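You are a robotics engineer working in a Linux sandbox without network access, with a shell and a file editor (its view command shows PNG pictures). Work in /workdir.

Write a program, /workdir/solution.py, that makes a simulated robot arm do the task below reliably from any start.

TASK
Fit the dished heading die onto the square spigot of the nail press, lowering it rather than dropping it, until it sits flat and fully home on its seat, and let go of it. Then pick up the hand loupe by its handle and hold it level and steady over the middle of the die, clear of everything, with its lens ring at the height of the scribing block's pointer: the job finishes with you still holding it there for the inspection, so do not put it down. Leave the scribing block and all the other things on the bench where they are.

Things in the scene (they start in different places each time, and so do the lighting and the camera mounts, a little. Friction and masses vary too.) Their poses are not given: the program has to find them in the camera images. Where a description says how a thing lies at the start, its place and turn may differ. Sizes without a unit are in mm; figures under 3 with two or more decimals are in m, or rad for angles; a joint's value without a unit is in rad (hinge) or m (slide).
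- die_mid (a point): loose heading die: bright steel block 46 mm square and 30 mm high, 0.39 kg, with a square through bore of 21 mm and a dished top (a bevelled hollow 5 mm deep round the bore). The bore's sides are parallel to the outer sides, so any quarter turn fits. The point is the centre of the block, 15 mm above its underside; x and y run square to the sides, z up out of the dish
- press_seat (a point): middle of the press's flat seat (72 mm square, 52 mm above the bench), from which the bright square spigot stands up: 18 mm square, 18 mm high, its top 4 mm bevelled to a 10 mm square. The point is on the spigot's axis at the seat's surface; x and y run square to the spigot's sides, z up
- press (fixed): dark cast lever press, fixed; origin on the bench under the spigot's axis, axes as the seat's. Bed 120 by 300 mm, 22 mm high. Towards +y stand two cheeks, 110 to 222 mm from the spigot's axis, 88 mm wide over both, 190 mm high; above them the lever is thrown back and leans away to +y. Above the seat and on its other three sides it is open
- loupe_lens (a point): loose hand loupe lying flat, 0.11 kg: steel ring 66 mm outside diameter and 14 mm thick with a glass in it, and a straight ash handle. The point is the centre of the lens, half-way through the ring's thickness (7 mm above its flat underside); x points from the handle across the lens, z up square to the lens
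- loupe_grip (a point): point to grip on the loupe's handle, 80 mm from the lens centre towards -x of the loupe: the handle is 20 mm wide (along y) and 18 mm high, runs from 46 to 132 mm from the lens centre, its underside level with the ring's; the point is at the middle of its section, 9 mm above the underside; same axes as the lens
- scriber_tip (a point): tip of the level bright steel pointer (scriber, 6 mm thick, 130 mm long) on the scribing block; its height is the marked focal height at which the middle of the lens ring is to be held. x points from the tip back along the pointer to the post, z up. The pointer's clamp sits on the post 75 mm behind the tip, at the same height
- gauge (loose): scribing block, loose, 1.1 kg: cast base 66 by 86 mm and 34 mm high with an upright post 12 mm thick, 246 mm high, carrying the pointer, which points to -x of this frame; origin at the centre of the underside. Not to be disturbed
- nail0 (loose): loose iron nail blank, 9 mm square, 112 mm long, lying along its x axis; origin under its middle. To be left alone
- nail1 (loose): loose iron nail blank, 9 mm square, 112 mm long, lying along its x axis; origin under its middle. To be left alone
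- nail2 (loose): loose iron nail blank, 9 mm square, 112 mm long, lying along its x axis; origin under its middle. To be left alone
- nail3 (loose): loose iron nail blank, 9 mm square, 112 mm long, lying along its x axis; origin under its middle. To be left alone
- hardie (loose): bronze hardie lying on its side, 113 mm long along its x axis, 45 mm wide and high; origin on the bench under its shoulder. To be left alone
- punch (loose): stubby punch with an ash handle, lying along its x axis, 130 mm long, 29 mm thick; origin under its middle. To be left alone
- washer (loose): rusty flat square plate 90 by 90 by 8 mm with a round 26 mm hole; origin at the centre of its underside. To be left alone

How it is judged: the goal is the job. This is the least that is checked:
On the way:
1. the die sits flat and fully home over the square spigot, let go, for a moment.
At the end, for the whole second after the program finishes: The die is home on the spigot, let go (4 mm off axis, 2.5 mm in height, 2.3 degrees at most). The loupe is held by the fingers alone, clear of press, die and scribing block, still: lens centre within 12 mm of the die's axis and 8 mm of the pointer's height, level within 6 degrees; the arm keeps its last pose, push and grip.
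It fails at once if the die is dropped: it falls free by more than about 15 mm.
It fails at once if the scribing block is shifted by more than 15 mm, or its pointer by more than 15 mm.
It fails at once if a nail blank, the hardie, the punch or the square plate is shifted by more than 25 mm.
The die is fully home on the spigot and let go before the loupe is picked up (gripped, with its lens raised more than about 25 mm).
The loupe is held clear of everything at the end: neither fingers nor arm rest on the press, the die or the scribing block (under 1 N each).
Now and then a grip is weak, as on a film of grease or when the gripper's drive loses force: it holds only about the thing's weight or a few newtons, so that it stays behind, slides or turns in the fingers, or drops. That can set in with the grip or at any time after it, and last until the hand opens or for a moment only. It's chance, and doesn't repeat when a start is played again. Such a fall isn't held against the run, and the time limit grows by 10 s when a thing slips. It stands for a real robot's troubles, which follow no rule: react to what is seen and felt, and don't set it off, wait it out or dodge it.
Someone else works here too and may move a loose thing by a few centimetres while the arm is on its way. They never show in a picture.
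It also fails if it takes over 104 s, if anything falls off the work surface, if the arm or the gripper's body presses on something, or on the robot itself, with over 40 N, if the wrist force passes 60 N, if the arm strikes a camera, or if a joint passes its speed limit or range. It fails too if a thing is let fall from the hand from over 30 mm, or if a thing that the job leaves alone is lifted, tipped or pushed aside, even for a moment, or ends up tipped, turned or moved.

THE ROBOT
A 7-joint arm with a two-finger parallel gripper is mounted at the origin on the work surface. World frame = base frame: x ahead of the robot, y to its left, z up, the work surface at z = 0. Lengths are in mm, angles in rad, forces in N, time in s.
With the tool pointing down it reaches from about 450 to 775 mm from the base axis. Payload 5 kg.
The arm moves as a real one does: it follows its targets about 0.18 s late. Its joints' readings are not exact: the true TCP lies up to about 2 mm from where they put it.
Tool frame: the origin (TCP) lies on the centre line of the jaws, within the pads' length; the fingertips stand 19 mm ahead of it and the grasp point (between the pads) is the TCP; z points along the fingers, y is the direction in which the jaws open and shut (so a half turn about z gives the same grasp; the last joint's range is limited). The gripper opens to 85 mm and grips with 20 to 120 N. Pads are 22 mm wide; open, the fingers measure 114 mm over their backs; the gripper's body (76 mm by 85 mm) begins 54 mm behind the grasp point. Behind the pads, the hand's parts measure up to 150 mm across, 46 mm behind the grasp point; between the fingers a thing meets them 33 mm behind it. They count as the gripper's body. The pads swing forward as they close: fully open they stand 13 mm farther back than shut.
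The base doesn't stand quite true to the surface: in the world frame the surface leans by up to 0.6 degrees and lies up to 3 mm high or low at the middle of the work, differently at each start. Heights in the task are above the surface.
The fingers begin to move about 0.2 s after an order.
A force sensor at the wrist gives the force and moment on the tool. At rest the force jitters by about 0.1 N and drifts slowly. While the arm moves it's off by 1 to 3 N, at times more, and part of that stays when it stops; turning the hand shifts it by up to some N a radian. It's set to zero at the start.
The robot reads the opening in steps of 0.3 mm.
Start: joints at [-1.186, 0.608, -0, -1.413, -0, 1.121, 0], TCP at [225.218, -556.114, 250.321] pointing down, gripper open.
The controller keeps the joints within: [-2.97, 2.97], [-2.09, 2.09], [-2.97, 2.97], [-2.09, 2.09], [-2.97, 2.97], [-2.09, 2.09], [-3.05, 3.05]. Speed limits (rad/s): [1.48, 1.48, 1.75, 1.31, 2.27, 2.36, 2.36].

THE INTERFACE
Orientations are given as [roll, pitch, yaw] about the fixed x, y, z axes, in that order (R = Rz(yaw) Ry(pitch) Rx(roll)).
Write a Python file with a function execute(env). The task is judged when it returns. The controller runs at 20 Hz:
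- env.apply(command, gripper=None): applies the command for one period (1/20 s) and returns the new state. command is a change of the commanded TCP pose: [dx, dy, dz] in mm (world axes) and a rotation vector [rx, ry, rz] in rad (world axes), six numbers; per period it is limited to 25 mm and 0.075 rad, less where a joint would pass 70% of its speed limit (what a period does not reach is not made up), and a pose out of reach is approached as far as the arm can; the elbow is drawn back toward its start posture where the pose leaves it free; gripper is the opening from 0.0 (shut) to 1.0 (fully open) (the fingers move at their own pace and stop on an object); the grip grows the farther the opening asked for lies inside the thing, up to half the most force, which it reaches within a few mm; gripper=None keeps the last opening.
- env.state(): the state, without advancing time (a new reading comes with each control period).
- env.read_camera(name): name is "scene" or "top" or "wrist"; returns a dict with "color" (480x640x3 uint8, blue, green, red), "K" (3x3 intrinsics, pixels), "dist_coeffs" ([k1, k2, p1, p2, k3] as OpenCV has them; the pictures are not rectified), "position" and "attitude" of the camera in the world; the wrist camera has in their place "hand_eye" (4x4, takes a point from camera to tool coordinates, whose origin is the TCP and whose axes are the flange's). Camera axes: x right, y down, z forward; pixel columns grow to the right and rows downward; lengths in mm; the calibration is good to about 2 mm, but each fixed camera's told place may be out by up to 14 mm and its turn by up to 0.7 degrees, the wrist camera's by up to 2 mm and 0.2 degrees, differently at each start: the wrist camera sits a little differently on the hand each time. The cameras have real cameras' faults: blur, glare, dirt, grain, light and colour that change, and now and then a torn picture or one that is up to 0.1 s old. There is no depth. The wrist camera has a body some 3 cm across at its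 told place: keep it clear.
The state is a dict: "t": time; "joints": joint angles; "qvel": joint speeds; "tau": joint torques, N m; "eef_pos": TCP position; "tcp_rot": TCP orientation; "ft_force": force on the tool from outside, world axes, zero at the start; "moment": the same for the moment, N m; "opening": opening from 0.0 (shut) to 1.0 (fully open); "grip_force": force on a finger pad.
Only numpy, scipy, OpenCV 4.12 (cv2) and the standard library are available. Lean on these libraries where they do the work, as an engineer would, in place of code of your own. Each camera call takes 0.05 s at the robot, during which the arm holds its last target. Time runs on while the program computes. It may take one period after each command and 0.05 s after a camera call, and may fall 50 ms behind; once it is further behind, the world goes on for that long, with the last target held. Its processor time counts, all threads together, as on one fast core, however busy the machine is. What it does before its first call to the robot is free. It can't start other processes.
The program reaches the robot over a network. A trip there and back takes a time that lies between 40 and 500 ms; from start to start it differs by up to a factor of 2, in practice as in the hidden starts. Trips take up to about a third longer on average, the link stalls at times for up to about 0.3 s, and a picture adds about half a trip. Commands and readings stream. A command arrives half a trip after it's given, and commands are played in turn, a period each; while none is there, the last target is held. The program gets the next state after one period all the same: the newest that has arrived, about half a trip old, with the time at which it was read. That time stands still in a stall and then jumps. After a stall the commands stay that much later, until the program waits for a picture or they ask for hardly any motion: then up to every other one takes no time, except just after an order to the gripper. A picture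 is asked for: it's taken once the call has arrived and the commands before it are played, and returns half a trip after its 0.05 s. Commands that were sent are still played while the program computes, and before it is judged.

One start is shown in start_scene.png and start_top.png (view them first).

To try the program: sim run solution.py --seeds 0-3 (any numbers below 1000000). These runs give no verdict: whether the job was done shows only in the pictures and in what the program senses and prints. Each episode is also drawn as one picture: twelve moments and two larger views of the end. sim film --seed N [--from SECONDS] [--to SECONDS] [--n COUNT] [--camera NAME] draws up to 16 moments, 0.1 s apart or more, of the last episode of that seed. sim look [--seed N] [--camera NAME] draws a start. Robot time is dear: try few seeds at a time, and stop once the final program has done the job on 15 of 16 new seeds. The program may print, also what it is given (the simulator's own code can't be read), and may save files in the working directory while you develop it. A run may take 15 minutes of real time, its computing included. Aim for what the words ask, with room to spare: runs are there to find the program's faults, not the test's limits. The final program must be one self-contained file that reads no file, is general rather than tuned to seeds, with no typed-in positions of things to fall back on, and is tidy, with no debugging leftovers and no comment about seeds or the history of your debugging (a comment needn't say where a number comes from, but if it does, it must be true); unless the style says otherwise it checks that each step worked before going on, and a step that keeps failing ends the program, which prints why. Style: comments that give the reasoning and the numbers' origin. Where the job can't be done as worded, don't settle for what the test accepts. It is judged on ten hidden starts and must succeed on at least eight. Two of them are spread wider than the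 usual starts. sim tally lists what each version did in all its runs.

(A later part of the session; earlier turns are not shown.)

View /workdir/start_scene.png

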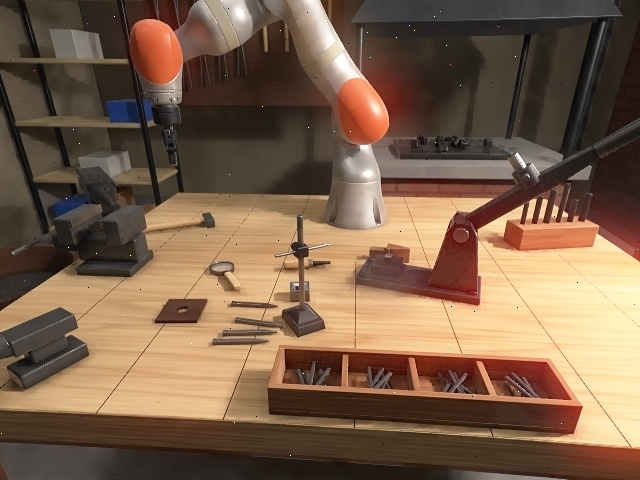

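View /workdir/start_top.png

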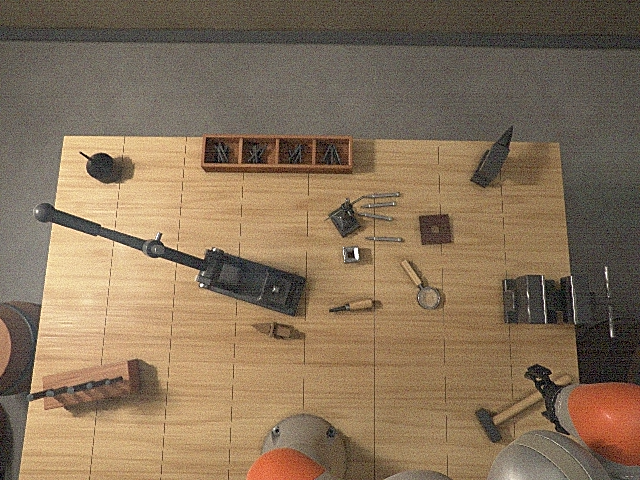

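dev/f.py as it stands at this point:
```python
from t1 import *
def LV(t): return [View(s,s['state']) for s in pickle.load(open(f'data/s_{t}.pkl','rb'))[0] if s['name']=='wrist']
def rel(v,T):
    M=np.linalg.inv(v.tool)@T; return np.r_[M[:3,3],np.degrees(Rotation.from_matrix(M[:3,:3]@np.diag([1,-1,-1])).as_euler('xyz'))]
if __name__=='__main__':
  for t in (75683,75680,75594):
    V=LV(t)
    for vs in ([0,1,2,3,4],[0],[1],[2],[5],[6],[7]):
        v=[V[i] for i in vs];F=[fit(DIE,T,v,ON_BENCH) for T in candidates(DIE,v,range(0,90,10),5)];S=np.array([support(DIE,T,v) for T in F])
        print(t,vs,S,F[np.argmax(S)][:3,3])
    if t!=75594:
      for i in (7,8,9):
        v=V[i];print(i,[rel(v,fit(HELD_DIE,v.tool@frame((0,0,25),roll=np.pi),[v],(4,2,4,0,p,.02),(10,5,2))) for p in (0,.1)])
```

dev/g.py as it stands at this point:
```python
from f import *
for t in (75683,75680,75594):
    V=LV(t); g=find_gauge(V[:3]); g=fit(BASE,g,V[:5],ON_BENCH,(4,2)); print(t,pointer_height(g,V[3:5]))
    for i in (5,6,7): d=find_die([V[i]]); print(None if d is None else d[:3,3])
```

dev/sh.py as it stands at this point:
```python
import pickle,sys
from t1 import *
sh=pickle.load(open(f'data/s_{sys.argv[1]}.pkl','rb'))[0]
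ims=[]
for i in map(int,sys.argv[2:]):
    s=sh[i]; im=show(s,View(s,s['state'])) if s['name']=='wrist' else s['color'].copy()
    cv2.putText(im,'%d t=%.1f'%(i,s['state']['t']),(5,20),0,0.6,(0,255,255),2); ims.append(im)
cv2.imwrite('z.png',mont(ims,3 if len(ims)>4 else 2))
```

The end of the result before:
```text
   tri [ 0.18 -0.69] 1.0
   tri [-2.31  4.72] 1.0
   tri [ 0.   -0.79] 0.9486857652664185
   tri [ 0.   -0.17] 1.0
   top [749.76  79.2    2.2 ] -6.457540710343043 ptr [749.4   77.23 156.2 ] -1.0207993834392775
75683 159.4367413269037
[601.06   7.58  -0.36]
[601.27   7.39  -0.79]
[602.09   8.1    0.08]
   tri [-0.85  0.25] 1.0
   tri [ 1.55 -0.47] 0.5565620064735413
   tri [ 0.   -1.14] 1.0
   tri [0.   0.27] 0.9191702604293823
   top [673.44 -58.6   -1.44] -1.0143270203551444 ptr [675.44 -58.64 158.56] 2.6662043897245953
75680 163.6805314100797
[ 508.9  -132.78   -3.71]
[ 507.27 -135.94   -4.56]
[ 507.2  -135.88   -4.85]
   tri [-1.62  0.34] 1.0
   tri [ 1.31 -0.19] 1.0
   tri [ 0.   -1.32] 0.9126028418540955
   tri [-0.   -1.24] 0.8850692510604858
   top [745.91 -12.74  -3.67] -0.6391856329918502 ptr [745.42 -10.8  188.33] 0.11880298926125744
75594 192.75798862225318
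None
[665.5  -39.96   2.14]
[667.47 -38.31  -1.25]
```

```bash
cd /workdir; cat > dev/g.py <<'E'
from f import *
V=LV(75594)
for i in (5,7):
  v=[V[i]]
  T=fit(DIE,frame((666.3,-39.5,0),-2.13),v,ON_BENCH);print(T[:3,3],support(DIE,T,v))
  for ch in('grey','light'):
    for T in candidates(DIE,v,range(0,90,10),8,ch):
        F=fit(DIE,T,v,ON_BENCH);print(ch,T[:2,3],round(yaw_of(T),2),F[:3,3],round(support(DIE,F,v),2))
E
python3 dev/g.py; cat solution.py dev/rec.py > dev/try.py; sim run dev/try.py --seeds 4-7 > run.log; grep -v -e travel -e plan -e ' tri ' run.log
```

```text
[666.5  -39.03  -0.8 ] 0.9155919551849365
grey [ 640. -158.] 0.0 [ 635.25 -159.31    5.55] 0.32
grey [ 643. -140.] 0.0 [ 646.47 -137.82   -4.31] 0.23
grey [535. 253.] 0.0 [529.32 253.35   0.35] 0.0
grey [ 679. -146.] 0.0 [ 681.4  -146.74   -4.45] 0.43
grey [526. 181.] 0.0 [523.18 174.53  -1.16] 0.34
grey [502. 250.] 0.35 [499.42 249.59  -0.06] 0.0
grey [709.  -8.] 0.87 [709.24 -10.03   0.43] 0.26
grey [514.  37.] 0.0 [510.01  36.74   0.12] 0.07
light [520. 235.] 0.0 [517.53 231.83  -0.94] 0.0
light [487. 211.] 0.0 [486.56 210.96   0.01] 0.0
light [502. 139.] 0.0 [500.73 141.45   0.71] 0.0
light [550. 250.] 0.35 [549.93 249.97  -0.01] 0.0
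light [469.  49.] 0.0 [469.79  49.    -0.05] 0.0
light [532.  91.] 1.22 [531.23  93.26  -1.45] 0.43
light [664. -38.] 1.05 [666.54 -39.    -0.84] 0.92
light [511. 265.] 0.0 [510.74 262.89  -0.81] 0.0
[667.44 -38.35  -1.2 ] 0.9179925918579102
grey [562.  46.] 0.0 [561.94  48.42  -1.71] 0.2
grey [ 676. -146.] 0.0 [ 682.54 -144.05   -8.05] 0.43
grey [709. -62.] 0.0 [705.9  -63.35   4.97] 0.23
grey [ 643. -143.] 0.0 [ 642.05 -140.34   -1.65] 0.24
grey [709. -14.] 0.7 [704.32 -19.07   2.03] 0.34
grey [568. 133.] 0.0 [563.89 134.61   0.83] 0.0
grey [652. -65.] 1.05 [653.01 -62.91  -1.17] 0.37
grey [538. 130.] 0.35 [537.96 130.49   0.18] 0.0
light [664. -38.] 1.05 [667.44 -38.35  -1.21] 0.92
light [517.  46.] 0.0 [518.69  46.01  -0.1 ] 0.0
light [514.  10.] 0.0 [514.72  10.    -0.05] 0.0
light [559. 109.] 0.0 [558.05 111.32   1.58] 0.0
light [520.  76.] 0.0 [520.96  76.1   -0.03] 0.0
light [574.  28.] 0.0 [573.51  23.99   2.  ] 0.42
light [586. 130.] 0.35 [586. 130.   0.] 0.0
light [544.  19.] 0.35 [546.19  17.7   -0.63] 0.28
seed 4: ran (50.48 s, 0.94 s of it while the program computed)
  peaks (forces smoothed over 0.04 s; joint_speed as a share of its limit): {'wrist_N': 24.66, 'joint_speed': 0.52}
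  printed:
       top [736.43  67.13  -1.58] -1.727687390297298 ptr [736.43  67.13 190.42] -0.6101483055173134
     10.8 s  all found; the pointer is 193.1 mm above the bench
       gauge [736.35  68.75  -1.58   0.46   0.84]
       press [496.12 146.98   1.59  -0.26   0.99]
       die [ 616.06 -140.93   -2.17    0.22    0.98]
       loupe [ 521.38 -277.2     1.53    1.83    1.  ]
       far [ 617.96 -142.14   -0.04] near [ 618.04 -142.23   -0.05] 1.0
       held die raw [ 0.4   0.33 24.93] 0.0015154155020446634 0.9690258502960205 44.71258782201405 63.64848464727402
       held die [ 0.45  0.34 24.9 ]
       held die raw [ 0.43  0.25 24.96] 0.0012116500218323676 0.9667237997055054 44.71258782201405 62.20967799425125
       held die [ 0.46  0.25 24.94]
       held die raw [ 0.53  0.11 24.82] 0.0014783489689149715 0.9514472484588623 44.71258782201405 62.07084596157074
       held die [ 0.58  0.11 24.79]
       press [494.21 143.68   0.71] 0.9943624138832092 spigot [494.15 143.7    0.71] 1.0
       felt [-1.36 -0.2   7.59] 0.35158586636173084 31.4
       seated [-0.09  0.3   1.26] 1.0
     33.8 s  the die is home and let go
       far [ 521.35 -277.98    0.76] near [ 521.34 -277.95    0.39] 0.9696093797683716
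       flat [79.81 -0.02 24.85] 1.0
       held loupe [80.31  0.12 25.78] 0.011314090293309091 1.0 18.474063231850113 58.68395984172821
       held loupe [80.36 -0.08 24.08] -0.009517053190929558 1.0 18.474063231850113 58.68527054786682
       held loupe [80.36 -0.07 24.08] -0.009535864247020399 1.0 18.474063231850113 58.68615210056305
     48.6 s  the loupe is held level and steady over the die
    tag 75701 pictures 18
seed 5: ran (48.0 s, 1.03 s of it while the program computed)
  peaks (forces smoothed over 0.04 s; joint_speed as a share of its limit): {'wrist_N': 25.07, 'joint_speed': 0.45}
  printed:
       top [749.11 104.37  -9.72] 6.912327209725502 ptr [749.11 104.37 164.28] 1.825361575971975
     10.7 s  all found; the pointer is 168.9 mm above the bench
       gauge [751.59 104.32  -9.72   1.01   0.82]
       press [580.37 309.07   2.7   -0.13   0.96]
       die [470.14  18.83  -0.69  -0.16   0.99]
       loupe [ 455.2  -142.69   -7.29    0.93    0.94]
       far [465.72  20.2   -1.75] near [465.66  19.79  -2.49] 1.0
       held die raw [ 0.62  0.47 24.48] -0.00848079321929435 0.964840292930603 44.71258782201405 59.66827601194382
       held die [ 0.41  0.45 24.53]
       held die raw [ 0.45  0.49 24.84] -0.006618191440290421 0.9578481912612915 44.71258782201405 61.73049330711365
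       held die [ 0.25  0.47 24.91]
       held die raw [ 0.77  0.45 24.83] -0.01378564462063167 0.9616808891296387 44.71258782201405 61.72674536705017
       held die [ 0.49  0.46 24.92]
       press [574.82 312.93   2.  ] 0.9367970824241638 spigot [574.66 312.94   2.  ] 1.0
       felt [-0.76 -0.02  6.41] -1.7426104758996672 30.85
       seated [-0.03  0.04 -0.49] 1.0
     33.1 s  the die is home and let go
       far [ 456.09 -143.26   -4.39] near [ 456.2  -143.05   -5.18] 0.987500786781311
       flat [80.31 -0.32 23.36] 1.0
       held loupe [80.58 -0.26 24.02] 0.008290319288761271 1.0 18.474063231850113 58.5490483045578
       held loupe [80.19 -0.32 23.55] 0.00250718995378484 1.0 18.474063231850113 58.551419377326965
       held loupe [80.18 -0.31 23.64] 0.0035473269794924498 1.0 18.474063231850113 58.552542328834534
     46.3 s  the loupe is held level and steady over the die
    tag 75590 pictures 19
seed 6: ran (48.54 s, 1.0 s of it while the program computed)
  peaks (forces smoothed over 0.04 s; joint_speed as a share of its limit): {'wrist_N': 24.27, 'joint_speed': 0.46}
  printed:
       top [756.42  48.58  -0.02] -0.5641164022094464 ptr [755.61  50.4  155.98] -2.0331296508701393
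     10.5 s  all found; the pointer is 154.5 mm above the bench
       gauge [753.44  50.52  -0.02   0.42   0.87]
       press [466.19 102.02   5.54  -0.08   0.95]
       die [ 489.7  -116.96    0.86    0.16    1.  ]
       loupe [ 421.07 -204.74    1.23   -2.88    0.96]
       far [ 491.15 -119.94    3.87] near [ 491.64 -120.04    4.28] 0.9893955588340759
       held die raw [-0.18  0.62 25.56] 0.008920831643896187 0.9280866980552673 44.71258782201405 60.01088708639145
       held die [ 0.13  0.57 25.36]
       held die raw [-0.02  0.67 25.58] 0.005978121062868242 0.9588631391525269 44.71258782201405 61.762414276599884
       held die [ 0.29  0.6  25.27]
       held die raw [-0.37  0.5  25.89] 0.011978502299774924 0.885252833366394 44.71258782201405 61.75134479999542
       held die [ 0.2   0.52 25.4 ]
       press [465.71  99.14   4.52] 0.8816788196563721 spigot [465.63  98.86   4.52] 0.8793995380401611
       felt [-0.89  0.01  6.07] 0.5170636778966156 30.1583
       seated [-0.23  0.26  0.88] 1.0
     32.6 s  the die is home and let go
       far [ 417.99 -207.67    2.88] near [ 417.85 -207.52    2.72] 0.9682322144508362
       flat [80.12  1.52 24.69] 0.9596970677375793
       held loupe [80.17  1.6  25.6 ] 0.010960487277327376 0.9491292834281921 18.20632318501171 58.528043031692505
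       held loupe [80.12  1.2  23.74] -0.011990954614177901 0.9088646769523621 18.20632318501171 58.559160232543945
       held loupe [80.11  1.19 23.73] -0.012075933373877166 0.910079300403595 18.20632318501171 58.557647466659546
     46.7 s  the loupe is held level and steady over the die
    tag 75696 pictures 19
seed 7: ran (70.03 s, 1.39 s of it while the program computed)
  peaks (forces smoothed over 0.04 s; joint_speed as a share of its limit): {'wrist_N': 26.72, 'joint_speed': 0.5}
  printed:
       top [738.52 111.89  -5.99] None ptr [738.52 111.89 192.01] 1.9970490305796256
       top [739.93 109.9   -6.69] 4.5663619967638365 ptr [738.48 111.28 193.31] 1.5825629102959493
     14.2 s  all found; the pointer is 197.0 mm above the bench
       gauge [738.7  113.11  -6.69   0.81   0.87]
       press [594.3  243.24   3.4   -0.18   0.99]
       die [ 468.58 -115.18   -3.29    0.73    1.  ]
       loupe [ 463.18 -344.51   -1.92   -1.87    0.97]
       far [ 469.17 -116.4    -0.14] near [ 469.37 -116.17   -0.31] 1.0
       held die raw [ 0.43 -0.45 24.71] 0.00316130789396186 0.9708860516548157 44.71258782201405 59.23694372177124
       held die [ 0.51 -0.43 24.68]
       held die raw [ 0.37 -0.42 24.83] 0.004493035361483698 0.9553680419921875 44.71258782201405 61.79390609264374
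       held die [ 0.45 -0.41 24.81]
       held die raw [ 0.22 -0.5  24.91] 0.002439669516345713 0.9182941913604736 44.71258782201405 61.72427326440811
       held die [ 0.26 -0.49 24.9 ]
       press [594.55 241.58   2.91] 0.9680056571960449 spigot [593.95 241.22   2.91] 0.8858754634857178
       felt [-0.67 -1.26  5.05] 0.8706752741488799 35.05
       seated [-0.26  0.15  0.94] 0.99880051612854
     37.6 s  the die is home and let go
       far [ 463.04 -350.08   -1.91] near [ 463.22 -349.96   -2.95] 0.9813268184661865
       flat [80.07 -0.78 23.19] 1.0
       held loupe [78.8  -0.78 29.65] 0.0815509358980048 1.0 18.20632318501171 64.13969993591309
     46.1 s  the loupe did not come up firmly
       far [ 464.28 -349.58   -1.95] near [ 464.32 -349.71   -3.02] 0.9813531041145325
       flat [80.14 -0.78 23.09] 1.0
       held loupe [78.65 -0.73 36.37] 0.16609706504217367 1.0 19.545023419203744 7.5142452120780945
     54.5 s  the loupe did not come up firmly
       far [ 465.18 -349.68   -1.82] near [ 465.24 -349.86   -2.92] 0.9793708324432373
       flat [80.19 -0.37 23.42] 1.0
       held loupe [80.1  -0.42 23.66] 0.003127119391819505 1.0 18.474063231850113 58.57918560504913
       held loupe [80.21 -0.56 24.19] 0.00960284955719073 0.9839706420898438 18.474063231850113 58.57718825340271
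       held loupe [80.23 -0.6  24.27] 0.010644862775096669 0.9884624481201172 18.474063231850113 58.579723834991455
     68.2 s  the loupe is held level and steady over the die
    tag 75776 pictures 28
seed 4 drawn, picture: /workdir/pics/film_14_4.png
seed 5 drawn, picture: /workdir/pics/film_14_5.png
seed 6 drawn, picture: /workdir/pics/film_14_6.png
seed 7 drawn, picture: /workdir/pics/film_14_7.png
4 run
```

View /workdir/pics/film_14_7.png

```bash
cd /workdir; python3 - <<'E'
import pickle,numpy as np
np.set_printoptions(precision=2,suppress=True,linewidth=150)
sh,log=pickle.load(open('data/s_75776.pkl','rb'))
for c,g,s in log:
    if 43.2<s['t']<47.3 or 51.6<s['t']<55: print(round(s['t'],2),g,s['eef_pos'][2].round(1),round(s['opening']*85,1),round(s['grip_force'],1),s['ft_force'],s['moment'])
E
grep -A12 'seed 7' run.log | grep tri; python3 dev/sh.py 75776 3 4 5 6
```

View /workdir/z.png

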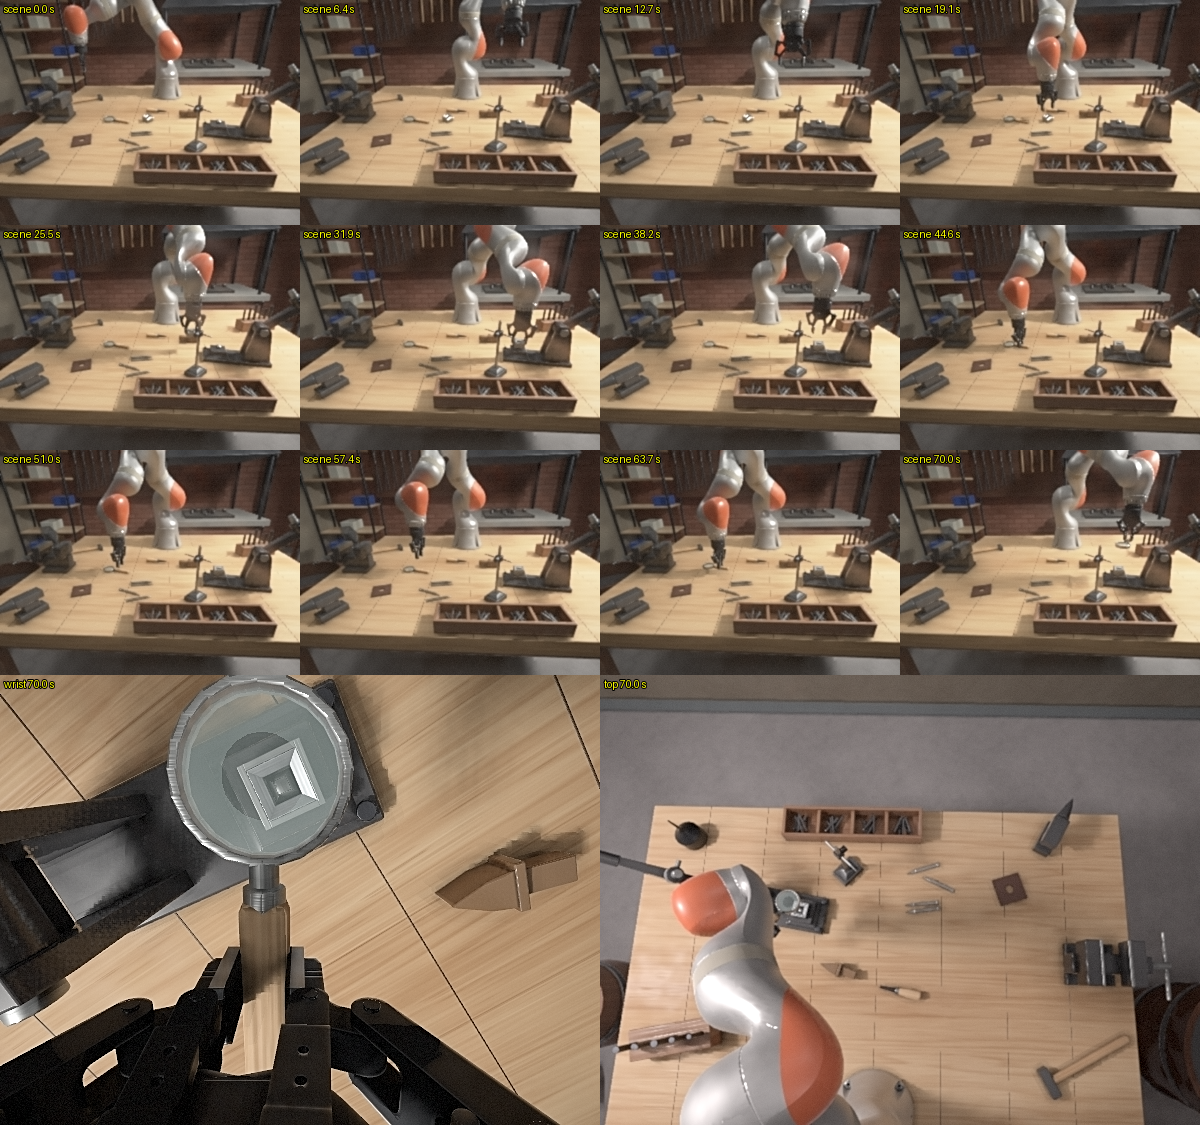

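```text
43.25 None 40.2 35.9 0.0 [ 0.74 -0.22 -0.25] [-0.01  0.    0.  ]
43.3 0.047058823529411764 37.2 35.9 0.0 [ 0.23 -0.95  0.33] [-0.01  0.   -0.01]
43.35 None 34.3 35.9 0.0 [-0.24 -0.51  0.05] [-0.01  0.01 -0.01]
43.36 None 33.8 35.9 0.0 [-0.33 -0.03 -0.19] [-0.    0.01 -0.01]
43.36 None 33.8 35.9 0.0 [-0.33 -0.03 -0.19] [-0.    0.01 -0.01]
43.36 None 33.8 35.9 0.0 [-0.33 -0.03 -0.19] [-0.    0.01 -0.01]
43.36 None 33.8 35.9 0.0 [-0.33 -0.03 -0.19] [-0.    0.01 -0.01]
43.62 None 22.5 35.9 0.0 [-0.43 -0.35 -1.03] [ 0.01  0.02 -0.  ]
43.67 None 21.5 35.9 0.0 [ 0.05  0.22 -1.52] [ 0.01 -0.    0.  ]
43.72 None 21.0 35.9 0.0 [ 0.32  0.21 -0.52] [ 0.01 -0.   -0.  ]
43.77 None 20.6 35.9 0.0 [ 0.35  0.21 -0.11] [-0. -0.  0.]
43.81 None 20.4 35.9 0.0 [ 0.28  0.1  -0.05] [-0.01  0.   -0.  ]
43.86 None 20.3 35.9 0.0 [ 0.3  -0.39 -0.01] [-0.01 -0.    0.  ]
43.91 None 20.2 35.9 0.0 [ 0.1  -0.52 -0.08] [-0.01  0.01 -0.01]
43.93 None 20.1 35.3 0.0 [ 0.05 -0.57 -0.11] [-0.01 -0.   -0.01]
43.98 None 20.1 28.9 0.0 [ 0.02 -0.24 -0.17] [-0.01 -0.   -0.  ]
44.06 None 20.1 18.5 58.8 [-7.22  4.07 30.16] [ 0.76  1.32 -0.15]
44.1 None 20.3 18.5 59.2 [-0.59  0.06  8.43] [ 0.04  0.11 -0.02]
44.17 None 20.3 18.5 59.2 [-0.77  0.07  8.87] [ 0.09  0.18 -0.02]
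44.22 None 20.3 18.5 59.6 [ 0.51 -0.96  5.24] [-0.11 -0.06 -0.03]
44.91 None 20.1 19.5 15.9 [ 0.5  -0.14  1.19] [ 0.01 -0.04  0.01]
44.96 None 20.1 19.5 15.9 [ 0.23 -0.55  1.19] [-0.06  0.    0.  ]
45.01 None 20.1 19.5 15.9 [ 0.03 -0.87  1.22] [-0.12  0.04 -0.  ]
45.02 None 20.1 19.5 15.9 [-0.04 -0.81  1.47] [-0.11  0.04 -0.  ]
45.07 None 20.1 19.5 15.9 [ 0.08 -0.7   1.28] [-0.12  0.04 -0.01]
45.15 None 20.1 19.5 15.9 [ 0.19 -0.92  1.19] [-0.12  0.03 -0.01]
45.17 None 20.1 19.5 15.7 [ 0.4  -0.57 -0.35] [-0.04 -0.02  0.01]
45.23 None 20.2 19.5 15.7 [ 0.27 -0.68 -0.8 ] [-0.02 -0.01  0.  ]
45.29 None 20.8 19.5 15.6 [ 0.4  -0.4  -0.89] [-0.02 -0.01  0.01]
45.31 None 21.1 19.5 15.6 [ 0.15 -0.14 -0.8 ] [-0.02 -0.02  0.  ]
45.36 None 22.2 19.5 15.6 [-0.12  0.06 -0.9 ] [-0.01  0.    0.  ]
45.45 None 25.5 19.5 15.3 [-0.18 -1.03 -0.79] [-0.02  0.01 -0.  ]
45.5 None 27.6 19.5 15.2 [-0.09 -1.01 -1.46] [-0.01  0.   -0.  ]
45.56 None 29.8 18.2 64.1 [-0.27 -1.24 -1.2 ] [ 0.04 -0.01 -0.  ]
45.61 None 31.3 18.2 64.1 [ 0.21 -1.04 -0.78] [ 0.03 -0.02  0.  ]
45.66 None 32.3 18.2 64.1 [ 0.41 -0.98 -0.68] [ 0.04 -0.02  0.  ]
46.17 None 34.0 18.2 64.1 [ 0.02 -0.31 -1.13] [ 0.03 -0.01 -0.  ]
46.2 None 34.0 18.2 64.1 [-0.08 -0.4  -1.38] [ 0.03 -0.01 -0.01]
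46.28 None 34.0 18.2 64.1 [ 0.04 -0.61 -1.24] [ 0.03 -0.01 -0.  ]
46.32 None 34.0 18.2 64.1 [-0.14 -0.46 -1.34] [ 0.03 -0.01 -0.  ]
46.37 None 34.0 18.2 64.1 [-0.02 -0.41 -1.15] [ 0.03 -0.01 -0.01]
46.44 None 34.0 18.2 64.1 [ 0.01 -0.51 -1.14] [ 0.03 -0.01 -0.01]
46.48 None 33.9 18.2 64.1 [-0.09 -0.47 -1.05] [ 0.03 -0.01 -0.01]
46.53 None 33.5 18.2 64.1 [ 0.44 -0.18 -1.11] [ 0.04 -0.01 -0.01]
46.58 None 32.6 18.2 64.1 [ 0.44 -0.46 -1.13] [ 0.03 -0.01  0.  ]
46.63 None 31.3 18.2 64.1 [ 0.48 -0.39 -1.53] [ 0.03 -0.01  0.  ]
46.69 None 29.5 18.2 64.1 [-0.01 -0.75 -1.11] [ 0.02 -0.01 -0.01]
46.74 None 28.1 18.2 64.2 [-0.23 -0.65 -0.74] [ 0.    0.01 -0.  ]
46.76 0.4235294117647059 27.7 18.2 64.4 [ 0.54 -0.19  0.16] [-0.05  0.01 -0.  ]
46.81 None 26.7 18.2 64.6 [0.04 0.47 2.37] [-0.17  0.08 -0.03]
46.89 None 25.9 18.2 64.8 [-0.12  1.01  3.88] [-0.25  0.15 -0.04]
46.94 None 25.6 18.2 64.9 [-0.3   0.65  4.72] [-0.29  0.18 -0.04]
46.99 None 25.4 18.2 64.9 [-0.55  0.87  4.86] [-0.3   0.21 -0.05]
47.04 None 25.3 18.2 65.0 [-0.43  1.24  5.07] [-0.28  0.21 -0.06]
47.08 None 25.3 18.2 65.0 [-0.22  1.33  5.15] [-0.28  0.21 -0.06]
47.13 None 25.3 18.2 65.0 [-0.36  1.14  5.05] [-0.31  0.22 -0.06]
47.19 None 25.2 18.2 65.0 [-0.23  1.25  5.58] [-0.28  0.23 -0.06]
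47.24 None 25.1 24.1 0.0 [-0.08 -0.35  0.04] [-0.01  0.   -0.  ]
47.27 None 25.1 28.9 0.0 [-0.14 -0.18  0.02] [-0.01  0.01 -0.  ]
51.62 None 54.8 35.9 0.0 [-0.1  -0.17  0.88] [-0.01 -0.   -0.  ]
51.67 None 53.8 35.9 0.0 [-0.35 -0.12  0.81] [-0.01  0.   -0.  ]
51.72 None 52.2 35.9 0.0 [-0.14 -0.12  0.5 ] [-0.  0. -0.]
51.77 None 49.9 35.9 0.0 [ 0.15 -0.29  0.46] [-0.01  0.01 -0.  ]
51.81 None 48.4 35.9 0.0 [ 0.19 -0.79  0.19] [-0.01  0.01 -0.  ]
51.86 None 45.8 35.9 0.0 [-0.18 -0.57  0.25] [-0.02  0.   -0.  ]
51.92 None 42.6 35.9 0.0 [ 0.25 -0.67  0.41] [-0.02 -0.    0.  ]
51.98 None 39.2 35.9 0.0 [-0.03 -0.51  1.27] [-0.01  0.   -0.01]
52.02 0.047058823529411764 36.2 35.9 0.0 [ 0.01 -0.61  1.56] [-0.01 -0.    0.  ]
52.07 None 33.7 35.9 0.0 [ 0.1  -0.32  0.15] [-0.01 -0.   -0.  ]
52.12 None 30.9 35.9 0.0 [-0.71 -0.29 -0.43] [-0.02  0.01 -0.01]
52.17 None 28.3 35.9 0.0 [-0.56  0.1  -1.01] [-0.01  0.01 -0.  ]
52.21 None 26.4 35.9 0.0 [-0.03 -0.04 -0.9 ] [ 0. -0.  0.]
52.27 None 23.8 35.9 0.0 [-0.04  0.02 -0.4 ] [-0.01  0.    0.  ]
52.33 None 22.4 35.9 0.0 [-0.69 -0.76 -0.26] [-0.02  0.01 -0.01]
52.38 None 21.5 35.9 0.0 [-0.38 -0.86  0.01] [-0.02  0.   -0.01]
52.41 None 21.1 35.9 0.0 [-0.47 -0.76  0.03] [-0.01  0.   -0.  ]
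52.47 None 20.6 35.3 0.0 [ 0.   -0.71 -0.17] [-0.02  0.    0.  ]
52.52 None 20.3 28.9 0.0 [-0.11 -0.8  -0.16] [-0.   -0.01 -0.  ]
52.56 None 20.2 22.8 0.0 [-0.05 -0.6  -0.21] [-0.01  0.   -0.  ]
52.62 None 20.4 18.5 58.6 [-2.3   0.91  7.49] [ 0.23  0.39 -0.03]
52.67 None 20.3 18.5 59.3 [-1.81  0.6  12.84] [ 0.2   0.39 -0.03]
52.71 None 20.3 18.5 59.4 [-2.04  0.77 13.32] [ 0.23  0.43 -0.03]
52.75 None 20.3 18.5 59.5 [-2.28  0.69 13.73] [ 0.24  0.46 -0.03]
52.77 None 20.3 18.5 59.9 [ 0.64 -0.89  3.9 ] [-0.1  -0.14 -0.03]
52.82 None 20.2 18.5 60.1 [-0.1  -0.48  4.97] [-0.01 -0.   -0.02]
53.41 None 20.0 19.8 7.6 [-0.09 -0.67  0.3 ] [-0.08  0.02  0.  ]
53.46 None 20.0 19.8 7.6 [-0.33 -0.74  0.31] [-0.08  0.02 -0.  ]
53.5 None 20.0 19.8 7.6 [-0.2  -0.59  0.16] [-0.08  0.03 -0.  ]
53.56 None 20.0 19.8 7.6 [-0.41 -0.68  0.25] [-0.08  0.02  0.  ]
53.61 None 20.0 19.8 7.6 [-0.23 -0.64  0.27] [-0.08  0.03 -0.  ]
53.65 None 20.0 19.8 7.6 [-0.26 -0.81  0.41] [-0.08  0.02 -0.01]
53.71 None 20.1 19.8 7.5 [-0.29 -0.46 -1.06] [-0.02  0.   -0.  ]
53.76 None 20.4 19.8 7.5 [ 0.19 -0.44 -1.26] [-0.02 -0.    0.  ]
53.78 None 20.7 19.8 7.4 [-0.08 -0.78 -1.18] [-0.02  0.   -0.  ]
53.84 None 21.9 19.8 7.3 [-0.19 -0.6  -0.69] [-0.01  0.    0.  ]
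53.89 None 23.5 19.8 7.2 [ 0.19 -0.17 -0.83] [-0.03  0.01 -0.  ]
53.93 None 25.1 19.8 7.1 [ 0.17  0.08 -0.1 ] [-0.01  0.01 -0.  ]
53.99 None 27.5 19.8 6.8 [ 0.12  0.17 -0.46] [-0.02  0.01 -0.01]
54.04 None 29.4 19.8 6.6 [-0.1  -0.27 -0.48] [-0.01  0.01 -0.01]
54.1 None 31.2 19.8 6.2 [ 0.52 -0.68 -0.18] [-0.    0.02 -0.02]
54.16 None 32.4 19.8 5.7 [-0.01 -0.06 -0.55] [ 0.01  0.01 -0.01]
54.63 None 33.9 19.5 7.5 [-0.03 -0.28 -1.03] [-0.02  0.01 -0.01]
54.68 None 34.0 19.5 7.5 [-0.11 -0.7  -1.  ] [-0.02  0.01  0.  ]
54.74 None 34.0 19.5 7.5 [-0.22 -0.6  -0.94] [-0.02  0.01 -0.  ]
54.77 None 34.0 19.5 7.5 [-0.13 -0.66 -1.08] [-0.02  0.01  0.  ]
54.82 None 34.0 19.5 7.5 [-0.09 -0.65 -1.15] [-0.02  0.01 -0.  ]
54.82 None 34.0 19.5 7.5 [-0.09 -0.65 -1.15] [-0.02  0.01 -0.  ]
54.82 None 34.0 19.5 7.5 [-0.09 -0.65 -1.15] [-0.02  0.01 -0.  ]
54.97 None 33.7 19.5 7.5 [-0.24 -0.76 -0.66] [ 0.01 -0.   -0.01]
       tri [ 4.65 -0.95] 0.5174961090087891
       tri [ 0.   -1.37] 1.0
       tri [0.   0.03] 0.75
```

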